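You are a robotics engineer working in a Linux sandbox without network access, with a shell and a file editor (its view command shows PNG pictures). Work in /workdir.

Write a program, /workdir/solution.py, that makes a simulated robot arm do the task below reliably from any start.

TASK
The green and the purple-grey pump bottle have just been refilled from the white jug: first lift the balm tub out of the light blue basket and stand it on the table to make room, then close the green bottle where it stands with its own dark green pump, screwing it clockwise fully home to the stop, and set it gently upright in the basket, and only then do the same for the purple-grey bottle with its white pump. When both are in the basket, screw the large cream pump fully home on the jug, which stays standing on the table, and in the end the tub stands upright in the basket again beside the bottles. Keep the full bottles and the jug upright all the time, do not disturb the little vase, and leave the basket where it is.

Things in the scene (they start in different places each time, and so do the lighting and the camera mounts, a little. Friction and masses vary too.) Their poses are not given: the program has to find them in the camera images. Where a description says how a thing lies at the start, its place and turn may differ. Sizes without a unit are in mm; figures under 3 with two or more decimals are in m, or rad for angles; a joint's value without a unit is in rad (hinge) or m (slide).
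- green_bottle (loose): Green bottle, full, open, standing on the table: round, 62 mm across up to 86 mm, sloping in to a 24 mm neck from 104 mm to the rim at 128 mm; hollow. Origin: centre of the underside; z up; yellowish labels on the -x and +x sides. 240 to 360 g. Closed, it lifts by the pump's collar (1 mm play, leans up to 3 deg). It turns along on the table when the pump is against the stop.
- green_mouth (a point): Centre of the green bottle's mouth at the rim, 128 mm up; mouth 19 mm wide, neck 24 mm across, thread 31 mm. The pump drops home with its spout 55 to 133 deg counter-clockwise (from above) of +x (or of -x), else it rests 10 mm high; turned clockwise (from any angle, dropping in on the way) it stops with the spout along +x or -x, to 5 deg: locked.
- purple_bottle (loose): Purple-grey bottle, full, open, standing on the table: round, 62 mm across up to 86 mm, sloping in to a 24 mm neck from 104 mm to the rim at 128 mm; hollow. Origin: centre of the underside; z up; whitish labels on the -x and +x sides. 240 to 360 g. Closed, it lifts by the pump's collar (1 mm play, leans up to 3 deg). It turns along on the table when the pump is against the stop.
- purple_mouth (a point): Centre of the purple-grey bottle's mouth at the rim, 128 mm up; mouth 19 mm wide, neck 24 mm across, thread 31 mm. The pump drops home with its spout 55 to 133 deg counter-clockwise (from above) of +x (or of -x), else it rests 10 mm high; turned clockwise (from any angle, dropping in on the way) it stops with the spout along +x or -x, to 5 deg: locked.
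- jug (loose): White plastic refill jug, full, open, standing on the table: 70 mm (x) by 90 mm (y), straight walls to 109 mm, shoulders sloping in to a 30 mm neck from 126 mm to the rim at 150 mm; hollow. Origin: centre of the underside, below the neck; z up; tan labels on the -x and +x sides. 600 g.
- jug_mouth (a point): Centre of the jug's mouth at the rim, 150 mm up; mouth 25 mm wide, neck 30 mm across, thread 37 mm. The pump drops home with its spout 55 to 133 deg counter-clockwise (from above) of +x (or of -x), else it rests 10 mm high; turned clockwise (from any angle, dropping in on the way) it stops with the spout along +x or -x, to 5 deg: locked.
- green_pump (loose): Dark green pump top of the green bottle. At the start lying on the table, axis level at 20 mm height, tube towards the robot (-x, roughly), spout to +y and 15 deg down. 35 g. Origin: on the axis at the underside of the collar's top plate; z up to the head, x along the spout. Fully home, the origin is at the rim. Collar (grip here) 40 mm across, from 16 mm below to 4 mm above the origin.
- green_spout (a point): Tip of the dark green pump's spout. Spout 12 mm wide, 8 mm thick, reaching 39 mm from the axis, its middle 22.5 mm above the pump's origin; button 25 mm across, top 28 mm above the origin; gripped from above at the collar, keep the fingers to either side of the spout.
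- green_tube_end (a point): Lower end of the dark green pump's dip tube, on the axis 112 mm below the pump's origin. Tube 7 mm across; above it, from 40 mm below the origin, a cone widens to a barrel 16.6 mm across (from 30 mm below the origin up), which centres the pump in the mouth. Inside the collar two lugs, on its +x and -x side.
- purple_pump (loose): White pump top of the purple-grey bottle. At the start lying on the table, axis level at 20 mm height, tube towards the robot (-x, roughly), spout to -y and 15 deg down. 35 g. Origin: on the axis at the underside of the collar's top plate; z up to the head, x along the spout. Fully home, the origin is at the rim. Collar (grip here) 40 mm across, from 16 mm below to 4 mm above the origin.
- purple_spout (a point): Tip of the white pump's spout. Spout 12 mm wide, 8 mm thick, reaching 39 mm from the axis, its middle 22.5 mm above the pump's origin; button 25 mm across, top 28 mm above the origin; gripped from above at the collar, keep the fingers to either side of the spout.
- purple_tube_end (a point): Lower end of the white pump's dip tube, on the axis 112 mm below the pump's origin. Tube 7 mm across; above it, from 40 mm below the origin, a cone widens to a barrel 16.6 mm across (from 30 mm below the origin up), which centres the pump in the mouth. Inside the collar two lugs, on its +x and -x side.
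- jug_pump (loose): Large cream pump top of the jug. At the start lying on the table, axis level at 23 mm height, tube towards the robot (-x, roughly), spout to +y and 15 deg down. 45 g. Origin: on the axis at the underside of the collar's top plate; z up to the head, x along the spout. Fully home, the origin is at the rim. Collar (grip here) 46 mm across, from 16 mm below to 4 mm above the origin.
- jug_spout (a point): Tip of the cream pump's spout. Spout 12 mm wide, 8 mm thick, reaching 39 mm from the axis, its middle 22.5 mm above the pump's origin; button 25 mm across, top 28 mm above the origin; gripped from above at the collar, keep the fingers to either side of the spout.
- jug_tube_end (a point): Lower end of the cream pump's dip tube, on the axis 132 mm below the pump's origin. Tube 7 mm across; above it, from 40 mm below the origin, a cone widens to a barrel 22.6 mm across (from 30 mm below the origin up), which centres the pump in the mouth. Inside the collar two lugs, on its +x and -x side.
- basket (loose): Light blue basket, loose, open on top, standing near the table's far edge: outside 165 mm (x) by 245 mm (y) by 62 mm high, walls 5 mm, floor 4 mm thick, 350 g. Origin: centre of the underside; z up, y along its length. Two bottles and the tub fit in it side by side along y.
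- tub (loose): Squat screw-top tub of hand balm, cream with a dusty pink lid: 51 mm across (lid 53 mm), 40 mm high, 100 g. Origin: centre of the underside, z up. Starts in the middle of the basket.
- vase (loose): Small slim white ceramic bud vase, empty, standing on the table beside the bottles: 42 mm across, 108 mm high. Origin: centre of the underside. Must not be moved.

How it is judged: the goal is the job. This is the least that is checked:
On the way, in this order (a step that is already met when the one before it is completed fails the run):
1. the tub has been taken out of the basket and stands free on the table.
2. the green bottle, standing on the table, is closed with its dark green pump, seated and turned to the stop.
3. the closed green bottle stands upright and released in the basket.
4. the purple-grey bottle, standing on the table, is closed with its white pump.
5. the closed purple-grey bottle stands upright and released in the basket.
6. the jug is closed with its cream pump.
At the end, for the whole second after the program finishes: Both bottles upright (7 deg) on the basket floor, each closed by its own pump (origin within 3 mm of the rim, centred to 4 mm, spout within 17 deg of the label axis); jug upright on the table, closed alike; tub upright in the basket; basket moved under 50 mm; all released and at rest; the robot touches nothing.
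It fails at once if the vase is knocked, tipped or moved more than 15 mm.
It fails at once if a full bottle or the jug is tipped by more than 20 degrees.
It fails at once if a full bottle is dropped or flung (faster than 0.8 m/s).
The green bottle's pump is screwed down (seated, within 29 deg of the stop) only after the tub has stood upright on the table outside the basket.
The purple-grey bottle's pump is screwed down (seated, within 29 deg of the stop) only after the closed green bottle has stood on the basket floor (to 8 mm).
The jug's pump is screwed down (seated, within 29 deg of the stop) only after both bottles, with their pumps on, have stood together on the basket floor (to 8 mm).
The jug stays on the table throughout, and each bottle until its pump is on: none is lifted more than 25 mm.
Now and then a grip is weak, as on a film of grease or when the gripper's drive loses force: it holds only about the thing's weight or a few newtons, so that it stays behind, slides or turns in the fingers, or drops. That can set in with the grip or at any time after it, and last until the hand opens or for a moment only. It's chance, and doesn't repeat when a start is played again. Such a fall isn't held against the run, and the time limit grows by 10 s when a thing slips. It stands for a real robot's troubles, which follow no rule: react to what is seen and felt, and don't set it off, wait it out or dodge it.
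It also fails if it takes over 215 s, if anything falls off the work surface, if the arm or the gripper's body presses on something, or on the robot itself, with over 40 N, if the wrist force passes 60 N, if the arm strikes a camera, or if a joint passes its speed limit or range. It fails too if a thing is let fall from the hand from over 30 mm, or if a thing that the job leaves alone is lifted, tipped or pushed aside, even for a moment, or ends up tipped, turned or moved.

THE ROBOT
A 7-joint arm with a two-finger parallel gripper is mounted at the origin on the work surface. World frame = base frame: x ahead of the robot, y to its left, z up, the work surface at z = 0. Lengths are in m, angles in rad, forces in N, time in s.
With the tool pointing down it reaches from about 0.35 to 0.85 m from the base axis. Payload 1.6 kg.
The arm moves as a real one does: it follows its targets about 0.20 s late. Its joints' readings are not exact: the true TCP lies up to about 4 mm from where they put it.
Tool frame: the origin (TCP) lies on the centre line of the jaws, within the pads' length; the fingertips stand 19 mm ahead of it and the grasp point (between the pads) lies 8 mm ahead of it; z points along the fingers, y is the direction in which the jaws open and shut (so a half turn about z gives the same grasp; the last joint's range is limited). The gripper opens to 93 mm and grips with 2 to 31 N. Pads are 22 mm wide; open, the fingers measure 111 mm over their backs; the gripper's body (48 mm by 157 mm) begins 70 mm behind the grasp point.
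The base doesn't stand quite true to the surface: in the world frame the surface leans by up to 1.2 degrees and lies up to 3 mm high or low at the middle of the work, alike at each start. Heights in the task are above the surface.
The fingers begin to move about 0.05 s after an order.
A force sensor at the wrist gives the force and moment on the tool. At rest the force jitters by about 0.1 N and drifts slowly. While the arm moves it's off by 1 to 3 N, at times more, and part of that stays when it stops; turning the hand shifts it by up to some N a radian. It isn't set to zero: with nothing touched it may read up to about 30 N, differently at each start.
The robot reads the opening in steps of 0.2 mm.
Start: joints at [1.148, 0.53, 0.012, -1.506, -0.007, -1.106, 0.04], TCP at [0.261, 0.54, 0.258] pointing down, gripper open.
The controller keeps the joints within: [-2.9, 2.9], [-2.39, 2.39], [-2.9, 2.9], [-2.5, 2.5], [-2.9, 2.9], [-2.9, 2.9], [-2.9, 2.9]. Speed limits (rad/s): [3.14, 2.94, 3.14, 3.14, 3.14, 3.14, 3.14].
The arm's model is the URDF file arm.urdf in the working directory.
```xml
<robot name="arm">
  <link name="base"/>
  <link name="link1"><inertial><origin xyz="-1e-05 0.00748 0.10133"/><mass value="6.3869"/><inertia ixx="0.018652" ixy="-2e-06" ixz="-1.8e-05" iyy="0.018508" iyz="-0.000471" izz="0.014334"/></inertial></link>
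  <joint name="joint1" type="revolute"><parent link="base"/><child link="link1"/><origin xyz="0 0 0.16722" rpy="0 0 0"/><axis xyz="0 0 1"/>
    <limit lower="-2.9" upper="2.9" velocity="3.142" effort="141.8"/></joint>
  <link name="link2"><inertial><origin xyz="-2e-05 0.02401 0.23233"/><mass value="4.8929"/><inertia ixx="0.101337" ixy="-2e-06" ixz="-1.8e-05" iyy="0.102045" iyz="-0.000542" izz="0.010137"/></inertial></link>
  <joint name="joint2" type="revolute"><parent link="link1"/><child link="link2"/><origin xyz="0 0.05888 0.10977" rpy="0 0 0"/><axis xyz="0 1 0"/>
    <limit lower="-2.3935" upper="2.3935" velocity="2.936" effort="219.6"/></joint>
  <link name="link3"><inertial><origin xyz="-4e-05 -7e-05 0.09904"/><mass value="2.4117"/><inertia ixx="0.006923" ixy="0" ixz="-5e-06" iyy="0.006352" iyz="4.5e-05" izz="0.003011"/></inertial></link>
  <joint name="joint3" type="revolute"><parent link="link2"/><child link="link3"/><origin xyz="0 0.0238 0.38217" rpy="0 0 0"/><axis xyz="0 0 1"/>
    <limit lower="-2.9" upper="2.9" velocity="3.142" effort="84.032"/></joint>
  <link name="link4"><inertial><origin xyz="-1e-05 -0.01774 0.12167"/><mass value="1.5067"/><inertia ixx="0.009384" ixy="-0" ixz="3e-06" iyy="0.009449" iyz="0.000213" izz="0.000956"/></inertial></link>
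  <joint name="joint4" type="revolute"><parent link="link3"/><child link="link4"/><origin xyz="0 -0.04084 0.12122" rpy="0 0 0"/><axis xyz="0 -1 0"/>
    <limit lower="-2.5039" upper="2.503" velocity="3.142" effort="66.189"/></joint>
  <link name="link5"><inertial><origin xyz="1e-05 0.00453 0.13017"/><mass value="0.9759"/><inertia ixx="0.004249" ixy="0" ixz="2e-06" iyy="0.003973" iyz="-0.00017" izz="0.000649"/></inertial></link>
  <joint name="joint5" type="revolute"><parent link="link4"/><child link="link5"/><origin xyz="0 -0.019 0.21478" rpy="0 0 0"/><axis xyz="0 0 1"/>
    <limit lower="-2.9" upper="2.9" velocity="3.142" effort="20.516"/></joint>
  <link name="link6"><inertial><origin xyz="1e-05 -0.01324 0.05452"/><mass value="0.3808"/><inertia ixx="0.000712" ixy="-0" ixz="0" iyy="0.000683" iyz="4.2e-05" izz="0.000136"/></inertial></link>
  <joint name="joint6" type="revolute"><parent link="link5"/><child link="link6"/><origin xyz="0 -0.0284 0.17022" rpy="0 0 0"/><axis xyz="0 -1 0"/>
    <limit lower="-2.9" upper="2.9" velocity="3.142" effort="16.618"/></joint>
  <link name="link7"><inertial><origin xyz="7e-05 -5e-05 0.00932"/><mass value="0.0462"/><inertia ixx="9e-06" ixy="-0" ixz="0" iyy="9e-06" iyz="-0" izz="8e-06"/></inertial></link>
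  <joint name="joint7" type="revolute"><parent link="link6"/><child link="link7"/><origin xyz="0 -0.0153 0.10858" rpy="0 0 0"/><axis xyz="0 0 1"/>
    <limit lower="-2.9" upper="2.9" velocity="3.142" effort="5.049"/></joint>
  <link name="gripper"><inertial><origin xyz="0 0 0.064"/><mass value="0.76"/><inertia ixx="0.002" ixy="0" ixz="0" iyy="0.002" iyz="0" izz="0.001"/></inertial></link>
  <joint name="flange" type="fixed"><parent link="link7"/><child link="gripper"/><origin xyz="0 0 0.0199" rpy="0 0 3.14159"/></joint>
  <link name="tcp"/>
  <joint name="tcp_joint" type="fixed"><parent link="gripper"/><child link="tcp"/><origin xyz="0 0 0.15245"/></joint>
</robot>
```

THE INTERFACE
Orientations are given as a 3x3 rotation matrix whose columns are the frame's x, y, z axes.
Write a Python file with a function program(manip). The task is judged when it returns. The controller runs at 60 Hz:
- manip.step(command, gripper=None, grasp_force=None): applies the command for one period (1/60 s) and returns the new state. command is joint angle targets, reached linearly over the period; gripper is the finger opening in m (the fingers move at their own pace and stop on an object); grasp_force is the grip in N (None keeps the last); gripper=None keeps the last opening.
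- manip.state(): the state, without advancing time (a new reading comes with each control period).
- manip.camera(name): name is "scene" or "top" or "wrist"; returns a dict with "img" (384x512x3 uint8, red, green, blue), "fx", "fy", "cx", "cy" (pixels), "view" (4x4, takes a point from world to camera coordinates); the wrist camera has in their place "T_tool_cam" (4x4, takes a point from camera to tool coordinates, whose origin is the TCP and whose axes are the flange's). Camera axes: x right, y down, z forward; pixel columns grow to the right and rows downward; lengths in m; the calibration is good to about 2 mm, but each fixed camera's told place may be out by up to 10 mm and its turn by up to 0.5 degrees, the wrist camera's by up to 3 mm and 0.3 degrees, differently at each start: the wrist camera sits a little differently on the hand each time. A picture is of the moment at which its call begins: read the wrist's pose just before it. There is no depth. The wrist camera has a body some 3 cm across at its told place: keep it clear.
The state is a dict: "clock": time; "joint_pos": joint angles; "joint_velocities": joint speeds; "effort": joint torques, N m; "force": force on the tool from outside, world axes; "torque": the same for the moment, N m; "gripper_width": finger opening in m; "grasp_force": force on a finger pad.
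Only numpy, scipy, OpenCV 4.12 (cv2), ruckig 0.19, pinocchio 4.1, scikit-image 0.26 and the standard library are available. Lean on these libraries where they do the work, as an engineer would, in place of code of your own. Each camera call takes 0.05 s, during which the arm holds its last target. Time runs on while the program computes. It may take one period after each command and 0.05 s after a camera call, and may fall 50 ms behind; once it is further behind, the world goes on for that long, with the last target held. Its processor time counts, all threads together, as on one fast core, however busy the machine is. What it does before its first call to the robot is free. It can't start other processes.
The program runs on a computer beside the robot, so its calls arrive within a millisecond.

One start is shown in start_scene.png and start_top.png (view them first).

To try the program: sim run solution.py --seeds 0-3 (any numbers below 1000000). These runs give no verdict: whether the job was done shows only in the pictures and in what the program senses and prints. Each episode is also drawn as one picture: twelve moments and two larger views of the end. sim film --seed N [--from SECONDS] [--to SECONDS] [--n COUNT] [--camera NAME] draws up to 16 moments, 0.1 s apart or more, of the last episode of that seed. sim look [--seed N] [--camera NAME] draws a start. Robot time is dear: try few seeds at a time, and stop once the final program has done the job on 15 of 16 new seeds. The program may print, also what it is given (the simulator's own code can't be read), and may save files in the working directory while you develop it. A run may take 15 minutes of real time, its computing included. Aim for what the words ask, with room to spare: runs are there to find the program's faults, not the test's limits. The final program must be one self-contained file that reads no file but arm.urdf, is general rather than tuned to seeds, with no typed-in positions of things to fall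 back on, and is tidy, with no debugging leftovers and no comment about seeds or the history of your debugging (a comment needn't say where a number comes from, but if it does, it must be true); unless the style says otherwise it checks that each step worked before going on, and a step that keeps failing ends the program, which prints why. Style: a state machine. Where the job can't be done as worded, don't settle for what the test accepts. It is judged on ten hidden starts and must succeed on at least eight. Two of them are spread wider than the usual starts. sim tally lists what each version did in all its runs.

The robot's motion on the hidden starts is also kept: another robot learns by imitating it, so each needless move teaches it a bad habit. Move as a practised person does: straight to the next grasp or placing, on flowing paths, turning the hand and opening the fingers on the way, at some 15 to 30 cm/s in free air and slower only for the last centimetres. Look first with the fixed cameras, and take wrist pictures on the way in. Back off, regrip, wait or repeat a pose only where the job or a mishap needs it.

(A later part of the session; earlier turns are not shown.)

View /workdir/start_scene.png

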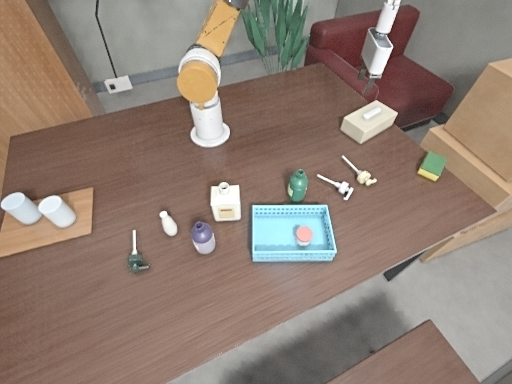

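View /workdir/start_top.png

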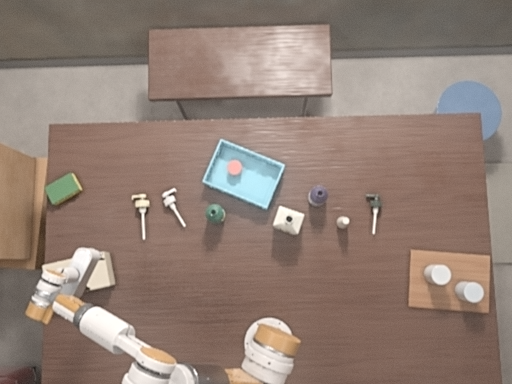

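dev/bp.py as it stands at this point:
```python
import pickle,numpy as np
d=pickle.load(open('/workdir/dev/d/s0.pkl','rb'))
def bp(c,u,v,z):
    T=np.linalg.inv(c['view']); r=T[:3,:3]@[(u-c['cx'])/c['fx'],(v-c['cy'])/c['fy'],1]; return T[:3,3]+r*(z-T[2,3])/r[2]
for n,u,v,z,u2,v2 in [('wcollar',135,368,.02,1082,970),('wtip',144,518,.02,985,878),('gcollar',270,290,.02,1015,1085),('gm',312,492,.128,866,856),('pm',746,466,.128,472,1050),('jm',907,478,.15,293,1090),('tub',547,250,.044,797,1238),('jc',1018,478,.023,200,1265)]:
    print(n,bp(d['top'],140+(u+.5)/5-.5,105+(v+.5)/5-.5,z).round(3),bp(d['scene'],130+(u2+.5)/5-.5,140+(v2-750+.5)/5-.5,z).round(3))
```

```bash
cd /workdir; cat > dev/p1.py <<'E'
"""Close two pump bottles and a jug, and pack the bottles and a tub into a basket.

World     A Kalman filter over the poses of all things, the camera mounts, the
          table plane and the joint offsets, fed by fitting outlines to pictures.
Arm       Plans collision-checked, rounded paths and follows them, taking wrist
          pictures on the way and bending the path to the corrected goal.
Job       The state machine. A lying pump is taken with a slanted hand, stood into
          its mouth, then taken from above and turned until the stop is felt.
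"""
import os

import cv2
import numpy as np
import pinocchio as pin
from scipy import ndimage
from scipy.spatial import ConvexHull

cv2.setNumThreads(1)

MM = 1e-3
DEG = np.pi / 180
DT = 1 / 60
X, Y, Z = np.eye(3)


# ---------------------------------------------------------------- geometry

def pose(p=(0, 0, 0), R=None):
    T = np.eye(4)
    T[:3, 3] = p
    if R is not None:
        T[:3, :3] = R
    return T


def rot(axis, angle):
    return pin.exp3(axis * angle)


def inverse(T):
    return pose(-T[:3, 3] @ T[:3, :3], T[:3, :3].T)


def apply(T, points):
    return points @ T[:3, :3].T + T[:3, 3]


def nudged(T, twist):
    """T shifted by twist[:3] and turned about its own origin by twist[3:]."""
    return pose(T[:3, 3] + twist[:3], pin.exp3(twist[3:6]) @ T[:3, :3])


def shifted(T, offset):
    return pose(T[:3, 3] + offset, T[:3, :3])


def heading(v):
    return np.arctan2(v[1], v[0])


def wrap(angle, period=2 * np.pi):
    return (angle + period / 2) % period - period / 2


def lever(arm):
    """Takes a twist to the same twist about a point `arm` further on."""
    A = np.eye(6)
    A[:3, 3:] = -pin.skew(arm)
    return A


def lathe(profile, sides=24):
    """Corner points of a round solid from (radius, height) pairs in mm."""
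    a = np.arange(sides) * 2 * np.pi / sides
    return np.vstack([np.c_[r * np.cos(a), r * np.sin(a), np.full(sides, z)] for r, z in profile]) * MM


def box(xs, ys, zs):
    return np.array([(x, y, z) for x in xs for y in ys for z in zs]) * MM


# ------------------------------------------------------------------ shapes

class Piece:
    """A convex part of a thing. A crease is an edge that shows by shading only."""

    def __init__(self, points, colour=None, crease=False):
        self.points, self.colour, self.crease = points, colour, crease
        self.planes = np.unique(ConvexHull(points).equations.round(6), axis=0)


class Shape:
    """Convex pieces, with a distance field and surface points for collision tests."""
    CELL, REACH = 2 * MM, 36 * MM

    def __init__(self, pieces):
        self.pieces = pieces
        points = np.vstack([p.points for p in pieces])
        self.centre = (points.min(0) + points.max(0)) / 2
        self.radius = np.linalg.norm(points - self.centre, axis=1).max()
        self.corner = points.min(0) - self.REACH
        size = np.ceil((points.max(0) + self.REACH - self.corner) / self.CELL).astype(int) + 1
        grid = np.moveaxis(np.indices(size), 0, -1) * self.CELL + self.corner
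        solid = np.zeros(size, bool)
        for p in pieces:
            near = ((grid > p.points.min(0) - MM) & (grid < p.points.max(0) + MM)).all(-1)
            solid[near] |= (grid[near] @ p.planes[:, :3].T + p.planes[:, 3]).max(1) < 0.7 * MM
        self.field = (ndimage.distance_transform_edt(~solid) - ndimage.distance_transform_edt(solid)) * self.CELL
        skin = grid[solid & ~ndimage.binary_erosion(solid)]
        skin = skin[np.argsort(-np.linalg.norm(skin - self.centre, axis=1))]
        self.skin = skin[np.unique(np.floor(skin / (12 * MM)), axis=0, return_index=True)[1]]

    def distance(self, points):
        cells = (points - self.corner) / self.CELL
        return ndimage.map_coordinates(self.field, cells.T, order=1, cval=self.REACH)


def disc(radius, z, sides=24):
    return Piece(lathe([(radius, z - 0.05), (radius, z + 0.05)], sides), 'white', crease=True)


def pump_shape(colour, collar, barrel, length):
    return Shape([
        Piece(lathe([(3.5, -length), (3.5, -39)], 12), 'white'),
        Piece(lathe([(3.5, -40), (barrel, -30), (barrel, -15)], 12), 'white'),
        Piece(lathe([(collar - 0.2, -16), (collar - 0.2, 3), (collar - 0.7, 4)]), colour),
        Piece(lathe([(7, 3), (7, 18)], 12)),
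        Piece(lathe([(12.5, 18), (12.5, 27), (11.7, 28)], 12), colour),
        Piece(box((10, 38), (-5.5, 5.5), (18.8, 26.2)), colour),
        disc(collar - 0.7, 4)])


def bottle_shape(colour):
    return Shape([
        Piece(lathe([(29.5, 0), (31, 3), (31, 86), (29, 93), (23, 100), (13, 105)], 32), colour),
        Piece(lathe([(12, 104), (12, 128)], 12), colour),
        disc(9.5, 128, 12)])


def jug_shape():
    walls = np.vstack([box((-35, 35), (-42, 42), (0, 109)), box((-32, 32), (-45, 45), (0, 109))])
    return Shape([Piece(np.vstack([walls, lathe([(16, 126)], 8)]), 'white'),
                  Piece(lathe([(15, 125), (15, 150)], 12), 'white'),
                  disc(12.5, 150, 12)])


def basket_shape():
    walls = [box((s * 77.5, s * 82.5), (-122.5, 122.5), (0, 62)) for s in (-1, 1)]
    walls += [box((-82.5, 82.5), (s * 117.5, s * 122.5), (0, 62)) for s in (-1, 1)]
    return Shape([Piece(w, 'blue') for w in walls + [box((-80, 80), (-120, 120), (0, 4))]])


def finger_shape(side):
    """One finger; the origin lies on its pad's face, level with the TCP."""
    def slab(*layers):
        return np.vstack([box((-w, w), (side * a, side * b), (z,)) for w, a, b, z in layers])
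    return Shape([Piece(slab((8.7, 0.3, 3, 18), (11, 0.3, 3, -24)), 'pad'),
                  Piece(slab((8.5, 3.2, 7, 19), (11, 3.2, 9, -20), (13, 3.2, 11, -52))),
                  Piece(slab((13, 1, 30, -51), (13, 1, 30, -75)))])


def make_shapes():
    return {
        'basket': basket_shape(),
        'tub': Shape([Piece(lathe([(25.5, 0), (25.5, 29)]), 'white'),
                      Piece(lathe([(26.5, 29), (26.5, 40)]), 'pink')]),
        'green': bottle_shape('green'),
        'purple': bottle_shape('purple'),
        'jug': jug_shape(),
        'jug_pump': pump_shape('cream', 23, 11.3, 132),
        'purple_pump': pump_shape('white', 20, 8.3, 112),
        'green_pump': pump_shape('dark', 20, 8.3, 112),
        'vase': Shape([Piece(lathe([(15, 0), (20, 14), (21, 32), (18, 60), (9.5, 96)]), 'white'),
                       Piece(lathe([(9.5, 95), (10.5, 108)]), 'white')]),
        'left': finger_shape(-1),
        'right': finger_shape(1),
        'palm': Shape([Piece(box((-24, 24), (-78.5, 78.5), (-150, -73)))]),
    }


HAND = ('left', 'right', 'palm')
ROUND = ('tub', 'green', 'purple', 'vase')
RIM = {'green': 128 * MM, 'purple': 128 * MM, 'jug': 150 * MM}
COLLAR = {'green_pump': 40 * MM, 'purple_pump': 40 * MM, 'jug_pump': 46 * MM}
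TUBE = {'green_pump': 112 * MM, 'purple_pump': 112 * MM, 'jug_pump': 132 * MM}
FLOOR = 4 * MM


def lying(yaw, spin):
    """Rotation of a pump lying with its head towards `yaw`; spin 0 puts the spout up."""
    return rot(Z, yaw) @ rot(X, spin) @ np.column_stack([Z, -Y, X])


# ---------------------------------------------------------------- pictures

# Mean and spread of log(red/green) and log(blue/green), and whether the colour is
# lighter (1) or darker (-1) than a brightly lit table.
COLOURS = {
    'white': (0.03, -0.04, 0.09, 0.08, 1),
    'cream': (0.04, -0.14, 0.08, 0.07, 1),
    'pink': (0.30, -0.04, 0.15, 0.06, 1),
    'blue': (-0.28, 0.07, 0.16, 0.10, 0),
    'green': (-0.29, -0.13, 0.18, 0.12, 0),
    'purple': (0.05, 0.17, 0.10, 0.14, 0),
    'dark': (-0.08, -0.06, 0.11, 0.10, -1),
    'pad': (0.0, -0.11, 0.11, 0.12, 0),
}
LOG = np.log(np.arange(256, dtype=np.float32) + 12)
MIX = np.float32([[1 / 3, 1 / 3, 1 / 3], [1, -1, 0], [0, -1, 1]])


class Picture:
    def __init__(self, name, shot, q):
        self.name, self.q = name, q
        self.focal = np.array([shot['fx'], shot['fy']])
        self.middle = np.array([shot['cx'], shot['cy']])
        self.size = np.array(shot['img'].shape[1::-1])
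        self.colour = cv2.transform(cv2.LUT(shot['img'], LOG), MIX)
        self.level = float(np.median(self.colour[::8, ::8, 0]))

    def project(self, camera, points):
        p = (points - camera[:3, 3]) @ camera[:3, :3]
        return p[:, :2] / np.maximum(p[:, 2:], 1e-3) * self.focal + self.middle

    def rays(self, camera, pixels):
        """World directions through pixels, each one unit deep."""
        return np.c_[(pixels - self.middle) / self.focal, np.ones(len(pixels))] @ camera[:3, :3].T

    def depth(self, camera, points):
        return (points - camera[:3, 3]) @ camera[:3, 2]

    def motion(self, camera, points, origin):
        """Pixel motion (N x 2 x 6) of world points for a twist about `origin`."""
        p = (points - camera[:3, 3]) @ camera[:3, :3]
        J = camera[:3, :2].T - (p[:, :2] / p[:, 2:])[:, :, None] * camera[:3, 2]
        J = J * (self.focal / p[:, 2:])[:, :, None]
        return np.concatenate([J, np.cross((points - origin)[:, None], J)], 2)

    def sample(self, pixels):
        return cv2.remap(self.colour, pixels.astype(np.float32), None, cv2.INTER_LINEAR,
                         borderMode=cv2.BORDER_REPLICATE)

    def contains(self, pixels, border=3):
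        return ((pixels > border) & (pixels < self.size - 1 - border)).all(-1)

    def likeness(self, colours, name):
        red, blue, red_sd, blue_sd, light = COLOURS[name]
        like = np.exp(-0.5 * (((colours[..., 1] - red) / red_sd) ** 2 + ((colours[..., 2] - blue) / blue_sd) ** 2))
        if light:
            threshold = self.level + (0.15 if light > 0 else 0.45)
            like *= 0.6 + 0.4 * np.tanh(light * (colours[..., 0] - threshold) / 0.2)
        return like


# ------------------------------------------------------------------- world

class Kinematics:
    def __init__(self):
        path = os.path.join(os.path.dirname(os.path.abspath(__file__)), 'arm.urdf')
        self.model = pin.buildModelFromUrdf(path if os.path.exists(path) else 'arm.urdf')
        self.data = self.model.createData()
        self.frame = self.model.getFrameId('tcp')

    def tool(self, q):
        pin.forwardKinematics(self.model, self.data, q)
        return pin.updateFramePlacement(self.model, self.data, self.frame).homogeneous

    def jacobian(self, q):
        return pin.computeFrameJacobian(self.model, self.data, q, self.frame, pin.LOCAL_WORLD_ALIGNED)


class World:
    """Poses are kept in the world frame, or in the tool frame for names in `on_tool`."""
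    CAMERAS = ('top', 'scene', 'wrist')

    def __init__(self):
        self.kin = Kinematics()
        self.shapes = make_shapes()
        self.random = np.random.default_rng(0)
        names = self.CAMERAS + tuple(self.shapes)
        self.joints, self.table = slice(0, 7), slice(7, 10)
        self.slot = {n: slice(10 + 6 * i, 16 + 6 * i) for i, n in enumerate(names)}
        self.P = np.zeros((10 + 6 * len(names),) * 2)
        self.P[:10, :10] = np.diag(np.r_[np.full(7, 0.0025), 0.7 * DEG, 0.7 * DEG, 2 * MM] ** 2)
        self.joint_offset = np.zeros(7)
        self.plane = np.zeros(3)
        self.T, self.on_tool = {}, set()
        self.label_votes = {'green': [], 'purple': []}
        for name in HAND:
            self.put(name, pose(), 0, 0, on_tool=True)

    # ---- the filter

    def put(self, name, T, shift_sd, turn_sd, on_tool=False):
        """Start a pose afresh. Each spread is a number, three numbers or a 3 x 3 square root."""
        self.T[name] = T
        (self.on_tool.add if on_tool else self.on_tool.discard)(name)
        s = self.slot[name]
        self.P[s, :] = self.P[:, s] = 0
        self.loosen(name, shift_sd, turn_sd)

    def loosen(self, name, shift_sd, turn_sd=0):
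        for i, sd in ((0, shift_sd), (3, turn_sd)):
            root = sd if np.ndim(sd) == 2 else np.eye(3) * sd
            i += self.slot[name].start
            self.P[i:i + 3, i:i + 3] += root @ root.T

    def correct(self, dx):
        self.joint_offset += dx[self.joints]
        self.plane += dx[self.table]
        for name in self.T:
            self.T[name] = nudged(self.T[name], dx[self.slot[name]])

    def update(self, H, error, sd):
        gain = np.linalg.solve(H @ self.P @ H.T + np.diag(np.square(sd)), H @ self.P).T
        self.P -= gain @ H @ self.P
        self.P = (self.P + self.P.T) / 2
        self.correct(gain @ error)

    @staticmethod
    def plane_terms(p):
        return np.array([p[0] - 0.55, p[1], 1])

    def ground(self, p):
        return self.plane_terms(p) @ self.plane

    def up(self):
        n = np.r_[-self.plane[:2], 1]
        return n / np.linalg.norm(n)

    def level_frame(self, yaw=0):
        return pin.exp3(np.cross(Z, self.up())) @ rot(Z, yaw)

    def rest(self, name, T, shift_sd, yaw_sd, height=0, lies=False, spin_sd=4 * DEG, give=1):
        """Start a pose afresh, tied to the table: standing, or lying with its axis level."""
        axis = T[:3, 2]
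        if lies:
            turn_sd = np.column_stack([axis * spin_sd, np.cross(Z, axis) * 0.1, Z * yaw_sd])
        else:
            turn_sd = (0.1, 0.1, 0 if name in ROUND else yaw_sd)
        self.put(name, T, (shift_sd, shift_sd, 0.02), turn_sd)
        i, t = self.slot[name].start, self.table.start
        H = np.zeros((2 if lies else 3, len(self.P)))
        H[0, i + 2], H[0, self.table] = 1, -self.plane_terms(T[:3, 3])
        error = [self.ground(T[:3, 3]) + height - T[2, 3]]
        if lies:
            H[1, i + 3:i + 6], H[1, t:t + 2] = np.cross(axis, Z), -axis[:2]
            error.append(-axis @ self.up())
        else:
            H[1, i + 4], H[2, i + 3], H[1, t], H[2, t + 1] = 1, -1, 1, 1
            error.extend((self.up() - axis)[:2])
        self.update(H, np.array(error), give * np.array([0.5 * MM, 0.3 * DEG, 0.3 * DEG][:len(H)]))

    def tool(self, q):
        return self.kin.tool(q + self.joint_offset)

    def where(self, name, tool):
        return tool @ self.T[name] if name in self.on_tool else self.T[name]

    def set_opening(self, width):
        self.T['left'], self.T['right'] = pose(-Y * width / 2), pose(Y * width / 2)

    def things(self):
        return [n for n in self.shapes if n in self.T]

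    def sensitivity(self, name, camera, q):
        """How the state moves a thing against a camera, as a twist about the thing's origin."""
        tool = self.tool(q)
        origin = self.where(name, tool)[:3, 3]
        G = np.zeros((6, len(self.P)))
        for n, sign in ((name, 1), (camera, -1)):
            A = sign * lever(origin - self.where(n, tool)[:3, 3])
            if n in self.on_tool:
                A = A @ np.kron(np.eye(2), tool[:3, :3])
                G[:, self.joints] += sign * lever(origin - tool[:3, 3]) @ self.kin.jacobian(q)
            G[:, self.slot[n]] = A
        return G

    # ---- seeing

    def cast(self, eye, rays, poses):
        """Depth, owner and colour of the first piece on each ray."""
        depth = np.full(len(rays), np.inf)
        owner, colour = np.full(len(rays), None), np.full(len(rays), None)
        units = rays / np.linalg.norm(rays, axis=1, keepdims=True)
        for name, T in poses.items():
            shape = self.shapes[name]
            start = (eye - T[:3, 3]) @ T[:3, :3]
            to_centre = T[:3, :3] @ (shape.centre - start)
            near = np.flatnonzero(to_centre @ to_centre - (units @ to_centre) ** 2 < shape.radius ** 2)
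            if not len(near):
                continue
            local = rays[near] @ T[:3, :3]
            for piece in shape.pieces:
                if piece.crease:
                    continue
                slope = local @ piece.planes[:, :3].T + 1e-12
                t = -(piece.planes[:, :3] @ start + piece.planes[:, 3]) / slope
                enter = np.where(slope < 0, t, 0).max(1)
                hit = (enter < np.where(slope > 0, t, np.inf).min(1)) & (enter < depth[near])
                depth[near[hit]], owner[near[hit]], colour[near[hit]] = enter[hit], name, piece.colour
        return depth, owner, colour

    def outline(self, pic, camera, name, poses):
        """Visible edge points of a thing: own coordinates, outward image normals, colours."""
        T = poses[name]
        points, normals, colours, creases = [], [], [], []
        for piece in self.shapes[name].pieces:
            corners = apply(T, piece.points)
            if piece.colour is None or pic.depth(camera, corners).min() < 0.04:
                continue
            pixels = pic.project(camera, corners)
            ring = cv2.convexHull(pixels.astype(np.float32), returnPoints=False)[:, 0]
            after = np.roll(ring, -1)
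            sides = pixels[after] - pixels[ring]
            lengths = np.linalg.norm(sides, axis=1) + 1e-9
            ends = np.cumsum(lengths)
            along = np.arange(0.5, ends[-1], max(2.0, ends[-1] / 45))
            k = np.searchsorted(ends, along)
            share = 1 - (ends[k] - along) / lengths[k]
            points.append(piece.points[ring[k]] + share[:, None] * (piece.points[after[k]] - piece.points[ring[k]]))
            normals.append(sides[k, ::-1] * (1, -1) / lengths[k, None])
            colours += [piece.colour] * len(k)
            creases += [piece.crease] * len(k)
        if not points:
            return None
        points, normals, colours, creases = np.vstack(points), np.vstack(normals), np.array(colours), np.array(creases)
        placed = apply(T, points)
        pixels, depth = pic.project(camera, placed), pic.depth(camera, placed)
        keep = pic.contains(pixels)
        if keep.sum() < 12:
            return None
        gap = 2.5 if pic.name == 'wrist' else 1.0
        both = np.vstack([pixels + gap * normals, pixels - gap * normals])
        hit, owner, seen = (a.reshape(2, -1) for a in self.cast(camera[:3, 3], pic.rays(camera, both), poses))
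        keep &= (hit[0] > depth - np.where(creases, 4 * MM, 0)) & ((owner[1] == name) | (hit[1] > depth))
        keep &= np.where(creases, hit[1] > depth - 4 * MM, (seen[0] != colours) | (owner[0] != name))
        if keep.sum() < 12:
            return None
        return points[keep], normals[keep], colours[keep], creases[keep]

    def coarse_fit(self, pic, camera, T, edge, S):
        """The twist, within spread S, that best lays the outline round the thing's colours."""
        stride = len(edge[0]) // 70 + 1
        points, normals, colours = (a[~edge[3]][::stride] for a in edge[:3])
        if len(points) < 8:
            return np.zeros(6)
        placed = apply(T, points)
        pixels = pic.project(camera, placed)
        values, vectors = np.linalg.eigh(S)
        root = vectors * np.sqrt(np.maximum(values, 0))
        J = pic.motion(camera, placed, T[:3, 3]) @ root
        spread = np.linalg.norm(J, axis=(1, 2)).mean()
        if spread < 1.5:
            return np.zeros(6)
        low = np.maximum(pixels.min(0) - 3 * spread - 6, 0).astype(int)
        high = np.minimum(pixels.max(0) + 3 * spread + 6, pic.size).astype(int)
        names, layer = np.unique(colours, return_inverse=True)
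        patch = pic.colour[low[1]:high[1], low[0]:high[0]]
        maps = np.stack([pic.likeness(patch, n) for n in names])
        mean, cov = np.zeros(6), np.eye(6) * 1.5
        for blur in np.geomspace(max(spread / 4, 0.8), 0.7, 4):
            soft = np.stack([cv2.GaussianBlur(m, (0, 0), blur) for m in maps])
            draws = mean + self.random.standard_normal((250, 6)) @ np.linalg.cholesky(cov).T
            moved = (draws @ J.reshape(-1, 6).T).reshape(len(draws), -1, 2) + (pixels - low + 0.5)
            score = -0.004 * (draws ** 2).sum(1)
            for sign in (1, -1):
                at = np.clip((moved - sign * (0.5 + blur) * normals).astype(int), 0, high - low - 1)
                score += sign * soft[layer, at[..., 1], at[..., 0]].mean(1)
            best = draws[np.argsort(-score)[:15]]
            mean, cov = best.mean(0), np.cov(best.T) + 0.15 * cov
        return root @ mean

    @staticmethod
    def find_edges(pic, pixels, normals, colours, creases, reach):
        """Offset and strength of the best edge along each normal."""
        steps = np.arange(-reach - 2, reach + 2.1, 0.5)
        line = pic.sample(pixels[:, None] + steps[:, None] * normals[:, None])
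        like = np.empty(line.shape[:2])
        for name in np.unique(colours):
            like[colours == name] = pic.likeness(line[colours == name], name)
        line[..., 0] = np.exp(line[..., 0] - pic.level) * 0.8
        contrast = np.linalg.norm((line[:, 6:-2] - line[:, 2:-6]) * (1, 2, 2), axis=2)
        inside, outside = like[:, :-8], like[:, 8:]
        fits = np.where(creases[:, None], 0.6, (0.25 + 0.75 * inside) * (1 - 0.6 * outside))
        strength = contrast / (contrast + 0.15) * fits
        steps = steps[4:-4]
        peak = np.zeros(contrast.shape, bool)
        peak[:, 1:-1] = (contrast[:, 1:-1] >= contrast[:, :-2]) & (contrast[:, 1:-1] > contrast[:, 2:])
        strength *= peak
        k = (strength * np.exp(-0.7 * (steps / reach) ** 2))[:, 1:-1].argmax(1) + 1
        rows = np.arange(len(k))
        a, b, c = (contrast[rows, k + i] for i in (-1, 0, 1))
        return steps[k] + np.clip(0.25 * (c - a) / (2 * b - a - c + 1e-9), -0.25, 0.25), strength[rows, k]

    def fit(self, pic, name):
        """Fit a thing's outline. Returns the share of it that lies on edges, and the filter step."""
        tool = self.tool(pic.q)
        camera = self.where(pic.name, tool)
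        poses = {n: self.where(n, tool) for n in self.things()}
        T = poses[name]
        centre = apply(T, self.shapes[name].centre[None])
        distance = pic.depth(camera, centre)[0]
        radius = pic.focal[0] * self.shapes[name].radius / max(distance, 0.01)
        if distance < 0.05 or not pic.contains(pic.project(camera, centre), -0.6 * radius)[0]:
            return None
        edge = self.outline(pic, camera, name, poses)
        if edge is None:
            return None
        G = self.sensitivity(name, pic.name, pic.q)
        moving = (name in self.on_tool) != (pic.name in self.on_tool)
        noise = (0.5 * MM, 0.1 * DEG) if moving else (0.2 * MM, 0.05 * DEG)
        S = G @ self.P @ G.T + np.diag(np.repeat(noise, 3) ** 2)
        twist = self.coarse_fit(pic, camera, T, edge, S)
        if twist.any():
            edge = self.outline(pic, camera, name, {**poses, name: nudged(T, twist)})
            if edge is None:
                return None
        points, normals, colours, creases = edge
        # The seventh unknown is the width by which blur swells the outline.
        prior = np.zeros((7, 7))
        prior[:6, :6], prior[6, 6] = np.linalg.inv(S), 1 / 0.3 ** 2
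        x = np.r_[twist, 0]
        for reach in (5, 3, 2, 2) if pic.name == 'wrist' else (3, 2, 1.5):
            now = nudged(T, x)
            placed = apply(now, points)
            offset, strength = self.find_edges(pic, pic.project(camera, placed), normals, colours, creases, reach)
            J = np.c_[np.einsum('ni,nij->nj', normals, pic.motion(camera, placed, now[:3, 3])), ~creases]
            target = offset + J[:, :6] @ x[:6]
            for scale in (0.5 * reach, 0.35 * reach, 0.3 * reach):
                error = target - J @ x
                weight = np.minimum(strength / 0.4, 1) / (1 + (error / scale) ** 2) ** 2 * min(2, 100 / len(J))
                H = J.T @ (J * weight[:, None]) + prior
                x = np.linalg.solve(H, J.T @ (weight * target))
        good = (np.abs(target - J @ x) < 1) & (strength > 0.12)
        gain = self.P @ G.T @ prior[:6, :6]
        surprise = x[:6] @ prior[:6, :6] @ x[:6]
        quality = good.mean() if surprise < 30 and good.sum() >= 10 else 0.0
        return quality, gain @ x[:6], gain @ (S - np.linalg.inv(H)[:6, :6]) @ gain.T

    def observe(self, pic, name, need=0.55):
        """Refine with one thing in one picture: True, False (not there) or None (out of view)."""
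        result = self.fit(pic, name)
        if result is None:
            return None
        if result[0] < need:
            return False
        self.correct(result[1])
        self.P -= result[2]
        return True

    def search(self, pic, name, rotations, height, centre=None, within=np.inf):
        """Best match over the work area: (score, pose). Known things are masked out."""
        tool = self.tool(pic.q)
        camera = self.where(pic.name, tool)
        shape = self.shapes[name]
        free = np.ones(pic.size[::-1], np.float32)
        for other in self.things():
            if other != name and other != 'basket':
                for piece in self.shapes[other].pieces:
                    self.paint(free, pic.project(camera, apply(self.where(other, tool), piece.points)), 0)
        rows, cols = np.indices(free.shape)
        rays = pic.rays(camera, np.c_[cols.ravel(), rows.ravel()])
        spots = (camera[:3, 3] + rays * (height - camera[2, 3]) / rays[:, 2:]).reshape(*free.shape, 3)
        reach, side = np.hypot(spots[..., 0], spots[..., 1]), np.abs(spots[..., 1])
        allowed = (reach > 0.28) & (reach < 0.9) & (side < 1.6 * spots[..., 0])
        if centre is not None:
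            allowed &= np.linalg.norm(spots[..., :2] - centre[:2], axis=-1) < within
        if not allowed.any():
            return 0, None
        x, y, w, h = cv2.boundingRect(allowed.astype(np.uint8))
        window = np.s_[y:y + h, x:x + w]
        pieces = [p for p in shape.pieces if p.colour and not p.crease]
        colours = sorted({p.colour for p in pieces})
        maps = {c: (pic.likeness(pic.colour[window], c) * free[window]).astype(np.float32) for c in colours}
        anchor = np.array([0.55, 0, height])
        middle = pic.project(camera, anchor[None])
        half = int(pic.focal[0] * (shape.radius + 0.04) / pic.depth(camera, anchor[None])[0])
        best = (-1, None)
        for R in rotations:
            T = pose(anchor - R @ shape.centre, R)
            layers = {c: np.zeros((2 * half + 1,) * 2, np.float32) for c in colours}
            for piece in pieces:
                pixels = pic.project(camera, apply(T, piece.points)) - middle + half
                for c in colours:
                    self.paint(layers[c], pixels, float(c == piece.colour))
            whole = sum(layers.values())
            ring = cv2.dilate(whole, np.ones((5, 5))) - whole
            score, total = 0, 0
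            for c, layer in layers.items():
                if layer.sum() > 0.1 * whole.sum():
                    kernel = layer / layer.sum() - 0.8 * ring / ring.sum()
                    score += cv2.filter2D(maps[c], -1, kernel, borderType=cv2.BORDER_CONSTANT)
                    total += 1
            score = score * allowed[window] / total
            at = np.unravel_index(score.argmax(), score.shape)
            if score[at] > best[0]:
                best = (score[at], pose(spots[window][at] - R @ shape.centre, R))
        return best

    @staticmethod
    def paint(image, pixels, value):
        ring = cv2.convexHull(np.clip(pixels * 16, -3e4, 3e4).astype(np.int32))
        cv2.fillConvexPoly(image, ring, value, shift=4)

    def locate(self, pic, name, height=0):
        """Find a thing as it lies at the start, and add it to the filter."""
        lies = name in COLLAR
        if lies:
            spin = (105 if name == 'purple_pump' else -105) * DEG
            rotations = [lying(a, spin) for a in np.arange(-72, 73, 8) * DEG]
            height = middle = COLLAR[name] / 2
        else:
            rotations = [rot(Z, a) for a in np.arange(0, 1 if name in ROUND else 180, 10) * DEG]
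            middle = height + self.shapes[name].centre[2]
        centre, within = (self.T['basket'][:3, 3], 0.12) if name == 'tub' else (None, np.inf)
        score, T = self.search(pic, name, rotations, middle, centre, within)
        if score < 0.15:
            return False
        self.rest(name, T, 0.03, 5 * DEG, height, lies)
        # The match fixes the thing against this camera to a few millimetres.
        self.update(self.sensitivity(name, pic.name, pic.q)[:2], np.zeros(2), np.full(2, 5 * MM))
        self.observe(pic, name, 0.4)
        return True

    def survey(self, shots, q):
        """Find everything in the first pictures. Returns the names that were not found."""
        for name in ('top', 'scene'):
            self.put(name, inverse(np.array(shots[name]['view'])), 6 * MM, 0.3 * DEG)
        self.put('wrist', np.array(shots['wrist']['T_tool_cam']), 1.7 * MM, 0.17 * DEG, on_tool=True)
        top, scene, wrist = (Picture(n, shots[n], q) for n in self.CAMERAS)
        names = [n for n in self.shapes if n not in HAND]
        for name in names:
            if not self.locate(top, name, FLOOR if name == 'tub' else 0):
                return [name]
        for name in names:
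            self.observe(scene, name)
        for name in ('right', 'left'):
            self.observe(wrist, name, 0.4)
        return []
E
cat > dev/viz.py <<'E'
import numpy as np,cv2
def draw(S,w,pic,img,k=2,names=None):
    im=cv2.resize(img[...,::-1],None,fx=k,fy=k,interpolation=cv2.INTER_CUBIC)
    tool=w.tool(pic.q); cam=w.where(pic.name,tool); poses={n:w.where(n,tool) for n in w.things()}
    for n in names or w.things():
        e=w.outline(pic,cam,n,poses)
        if e is None: continue
        for p,c in zip(pic.project(cam,S.apply(poses[n],e[0])),e[3]):
            cv2.circle(im,tuple(((p+.5)*k*8-4).astype(int)),8,(255,0,255) if c else (0,0,255) if 'purple_' in n else (0,255,255) if n!='jug_pump' and n!='jug' and n!='vase' else (255,0,0),-1,cv2.LINE_AA,3)
    return im
def grid(ims,nc,f='/workdir/dev/m.png'):
    ims=list(ims)
    while len(ims)%nc: ims.append(ims[0]*0)
    cv2.imwrite(f,np.vstack([np.hstack(ims[i:i+nc]) for i in range(0,len(ims),nc)]))
E
cp arm.urdf dev/; cat > dev/t1.py <<'E'
import sys,pickle,time,copy,numpy as np; sys.path.insert(0,'/workdir/dev')
import p1 as S, viz
np.set_printoptions(precision=2,suppress=True,linewidth=170)
t=time.time(); sh=S.make_shapes(); print(time.time()-t); S.make_shapes=lambda:sh
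of=S.World.fit; os_=S.World.search
def fit(s,p,n):
    r=of(s,p,n); L.append(f'{r[0]:.2f}' if r else '-'); return r
def search(s,*a):
    r=os_(s,*a); L.append(f'[{r[0]:.2f}]'); return r
S.World.fit=fit; S.World.search=search
ims=[];W=[]
for i in range(24):
    d=pickle.load(open(f'/workdir/dev/d/s{i}.pkl','rb')); w=S.World(); w.set_opening(.0932); L=[]
    t=time.process_time(); m=w.survey(d,d['state']['joint_pos']); print(i,m,round(time.process_time()-t,2),' '.join(L)); W.append(w)
    ims.append(viz.draw(S,w,S.Picture('top',d['top'],d['state']['joint_pos']),d['top']['img'])[200:520,230:830])
viz.grid(ims[:18],3)
c=np.array([w.T['wrist'][:3,3]-d['wrist']['T_tool_cam'][:3,3] for w in W])*1000; print(c.mean(0),c.std(0),np.linalg.norm(c,axis=1))
pickle.dump([(w.T,w.plane) for w in W],open('/workdir/dev/d/layouts.pkl','wb'))
E
OMP_NUM_THREADS=1 python3 dev/t1.py
```

View /workdir/dev/m.png

```text
3.231527090072632
0 [] 3.48 [0.69] 0.91 [0.62] 0.92 [0.66] 0.80 [0.64] 0.90 [0.67] 0.88 [0.69] 0.99 [0.68] 0.98 [0.59] 0.91 [0.66] 0.92 0.96 0.97 0.77 0.92 0.85 0.96 0.89 0.84 0.97 0.66 0.75
1 [] 3.37 [0.68] 0.96 [0.58] 0.97 [0.64] 0.97 [0.60] 0.82 [0.70] 0.84 [0.70] 1.00 [0.64] 0.98 [0.61] 0.94 [0.67] 0.87 0.93 0.97 0.78 0.69 0.83 0.90 0.92 0.89 0.92 0.68 0.69
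2 [] 3.42 [0.70] 0.90 [0.63] 0.91 [0.63] 0.82 [0.58] 0.88 [0.75] 0.84 [0.60] 0.97 [0.67] 0.98 [0.54] 0.92 [0.69] 1.00 0.94 0.97 0.73 0.95 0.93 0.94 0.99 0.94 1.00 0.74 0.76
3 [] 3.4 [0.73] 0.99 [0.63] 0.96 [0.63] 0.77 [0.62] 0.90 [0.73] 0.77 [0.66] 0.99 [0.77] 0.98 [0.56] 0.89 [0.60] 0.87 0.92 0.80 0.77 0.72 0.97 0.91 0.88 0.86 0.97 0.72 0.81
4 [] 3.39 [0.71] 0.95 [0.61] 0.90 [0.65] 0.87 [0.57] 0.82 [0.68] 0.89 [0.67] 1.00 [0.75] 1.00 [0.56] 0.86 [0.62] 0.91 0.94 0.92 0.91 0.81 0.75 0.86 0.87 0.98 0.97 0.61 0.84
5 [] 3.36 [0.73] 0.96 [0.61] 0.96 [0.66] 0.92 [0.68] 0.92 [0.72] 0.84 [0.63] 0.99 [0.70] 0.98 [0.62] 0.91 [0.68] 0.83 0.91 0.97 0.77 0.84 0.77 0.93 0.97 0.88 0.97 0.76 0.74
6 [] 3.38 [0.66] 0.97 [0.60] 0.96 [0.61] 0.89 [0.57] 0.97 [0.72] 0.88 [0.62] 1.00 [0.71] 1.00 [0.55] 0.85 [0.60] 0.95 0.91 0.97 0.77 0.64 0.88 0.93 0.92 0.82 0.86 0.68 0.85
7 [] 3.36 [0.70] 0.97 [0.58] 1.00 [0.62] 0.90 [0.62] 0.82 [0.73] 0.86 [0.70] 1.00 [0.71] 0.97 [0.59] 0.88 [0.58] 0.92 0.92 1.00 0.78 0.88 0.91 0.93 0.90 0.76 0.97 0.81 0.72
8 [] 3.31 [0.69] 0.83 [0.58] 1.00 [0.65] 0.84 [0.64] 0.76 [0.76] 0.86 [0.65] 0.97 [0.65] 0.95 [0.56] 0.85 [0.68] 1.00 0.92 0.97 0.67 0.80 0.84 0.93 0.92 0.93 0.89 0.74 0.73
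9 [] 3.31 [0.72] 0.97 [0.64] 0.89 [0.64] 0.82 [0.62] 0.87 [0.75] 0.86 [0.63] 0.99 [0.66] 0.97 [0.51] 0.88 [0.66] 0.83 0.94 0.92 0.91 0.83 0.81 0.87 0.93 0.64 1.00 0.75 0.84
10 [] 3.34 [0.72] 0.97 [0.58] 1.00 [0.63] 0.77 [0.55] 0.90 [0.76] 0.93 [0.71] 0.99 [0.74] 0.94 [0.55] 0.89 [0.67] 0.91 0.91 0.76 0.81 0.80 0.80 0.78 0.91 0.85 0.91 0.81 0.66
11 [] 3.32 [0.62] 0.95 [0.58] 0.89 [0.66] 0.69 [0.59] 0.92 [0.74] 0.88 [0.64] 0.99 [0.69] 0.98 [0.56] 0.92 [0.61] 1.00 0.97 0.97 0.76 0.84 0.92 0.87 0.98 0.85 0.91 0.74 0.79
12 [] 3.35 [0.68] 0.98 [0.58] 1.00 [0.63] 0.77 [0.58] 0.88 [0.70] 0.84 [0.55] 0.99 [0.63] 1.00 [0.59] 0.91 [0.46] 0.92 0.95 0.68 0.68 0.76 0.93 0.91 0.94 0.85 0.94 0.75 0.77
13 [] 3.36 [0.68] 0.99 [0.57] 0.91 [0.60] 0.82 [0.55] 1.00 [0.78] 0.98 [0.65] 0.99 [0.75] 0.98 [0.49] 0.78 [0.67] 1.00 0.92 0.94 0.84 0.73 0.96 0.88 0.90 0.93 0.97 0.56 0.75
14 [] 3.37 [0.62] 0.83 [0.55] 0.94 [0.64] 0.85 [0.56] 0.90 [0.73] 0.93 [0.62] 0.99 [0.74] 1.00 [0.53] 0.77 [0.31] 0.74 0.96 1.00 0.70 0.89 0.78 0.95 0.97 0.94 1.00 0.68 0.79
15 [] 3.34 [0.63] 0.81 [0.58] 0.92 [0.59] 0.88 [0.58] 0.89 [0.71] 0.96 [0.68] 1.00 [0.60] 0.97 [0.59] 0.86 [0.37] 0.74 0.96 1.00 0.87 0.87 0.93 0.99 0.99 0.86 1.00 0.65 0.79
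16 [] 3.37 [0.70] 0.94 [0.56] 0.94 [0.62] 0.79 [0.59] 0.76 [0.76] 0.84 [0.58] 1.00 [0.67] 0.98 [0.60] 0.89 [0.48] 0.91 0.97 0.91 0.71 0.71 0.91 0.92 0.93 0.82 1.00 0.77 0.84
17 [] 3.46 [0.67] 0.91 [0.55] 1.00 [0.58] 0.90 [0.61] 0.92 [0.70] 0.88 [0.59] 0.95 [0.63] 0.98 [0.55] 0.78 [0.66] 0.91 0.89 1.00 0.73 0.76 0.96 0.76 0.73 0.74 1.00 0.66 0.69
18 [] 3.45 [0.69] 0.97 [0.62] 0.97 [0.66] 0.79 [0.63] 0.80 [0.74] 0.82 [0.71] 0.99 [0.73] 1.00 [0.66] 0.95 [0.71] 0.96 0.93 1.00 0.70 0.89 0.86 0.96 0.93 0.88 0.76 0.65 0.85
19 [] 3.42 [0.71] 1.00 [0.56] 1.00 [0.61] 0.90 [0.65] 0.97 [0.75] 0.89 [0.65] 1.00 [0.70] 1.00 [0.54] 0.81 [0.52] 0.96 0.99 1.00 0.67 0.75 0.88 0.95 0.96 0.86 0.94 0.68 0.81
20 [] 3.37 [0.62] 0.91 [0.56] 1.00 [0.65] 0.82 [0.61] 0.85 [0.75] 0.86 [0.61] 0.96 [0.69] 1.00 [0.62] 0.94 [0.54] 0.96 0.96 1.00 0.61 0.64 0.92 0.92 0.97 0.86 0.88 0.72 0.78
21 [] 3.42 [0.59] 0.97 [0.63] 0.85 [0.58] 0.72 [0.57] 0.93 [0.73] 0.89 [0.68] 0.97 [0.73] 1.00 [0.54] 0.86 [0.61] 0.96 0.96 0.62 0.73 0.75 0.98 0.97 0.97 0.82 0.97 0.72 0.77
22 [] 3.4 [0.71] 0.98 [0.56] 0.92 [0.62] 0.72 [0.58] 0.88 [0.73] 0.86 [0.61] 0.99 [0.69] 0.98 [0.61] 0.94 [0.56] 0.91 1.00 0.68 0.67 0.83 0.90 0.90 0.95 0.86 0.94 0.66 0.76
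23 [] 3.39 [0.66] 0.87 [0.55] 1.00 [0.65] 0.85 [0.59] 0.95 [0.70] 0.96 [0.66] 0.97 [0.71] 0.98 [0.57] 0.84 [0.53] 0.91 0.94 0.97 0.69 0.83 0.95 0.99 0.97 0.81 0.97 0.77 0.79
[0.64 0.22 1.9 ] [1.04 0.95 1.21] [2.1  2.75 2.19 2.72 1.38 1.94 2.59 2.24 2.55 2.88 2.47 2.86 1.96 2.89 2.98 4.3  3.05 4.11 3.28 1.95 1.95 2.46 1.41 4.11]
```

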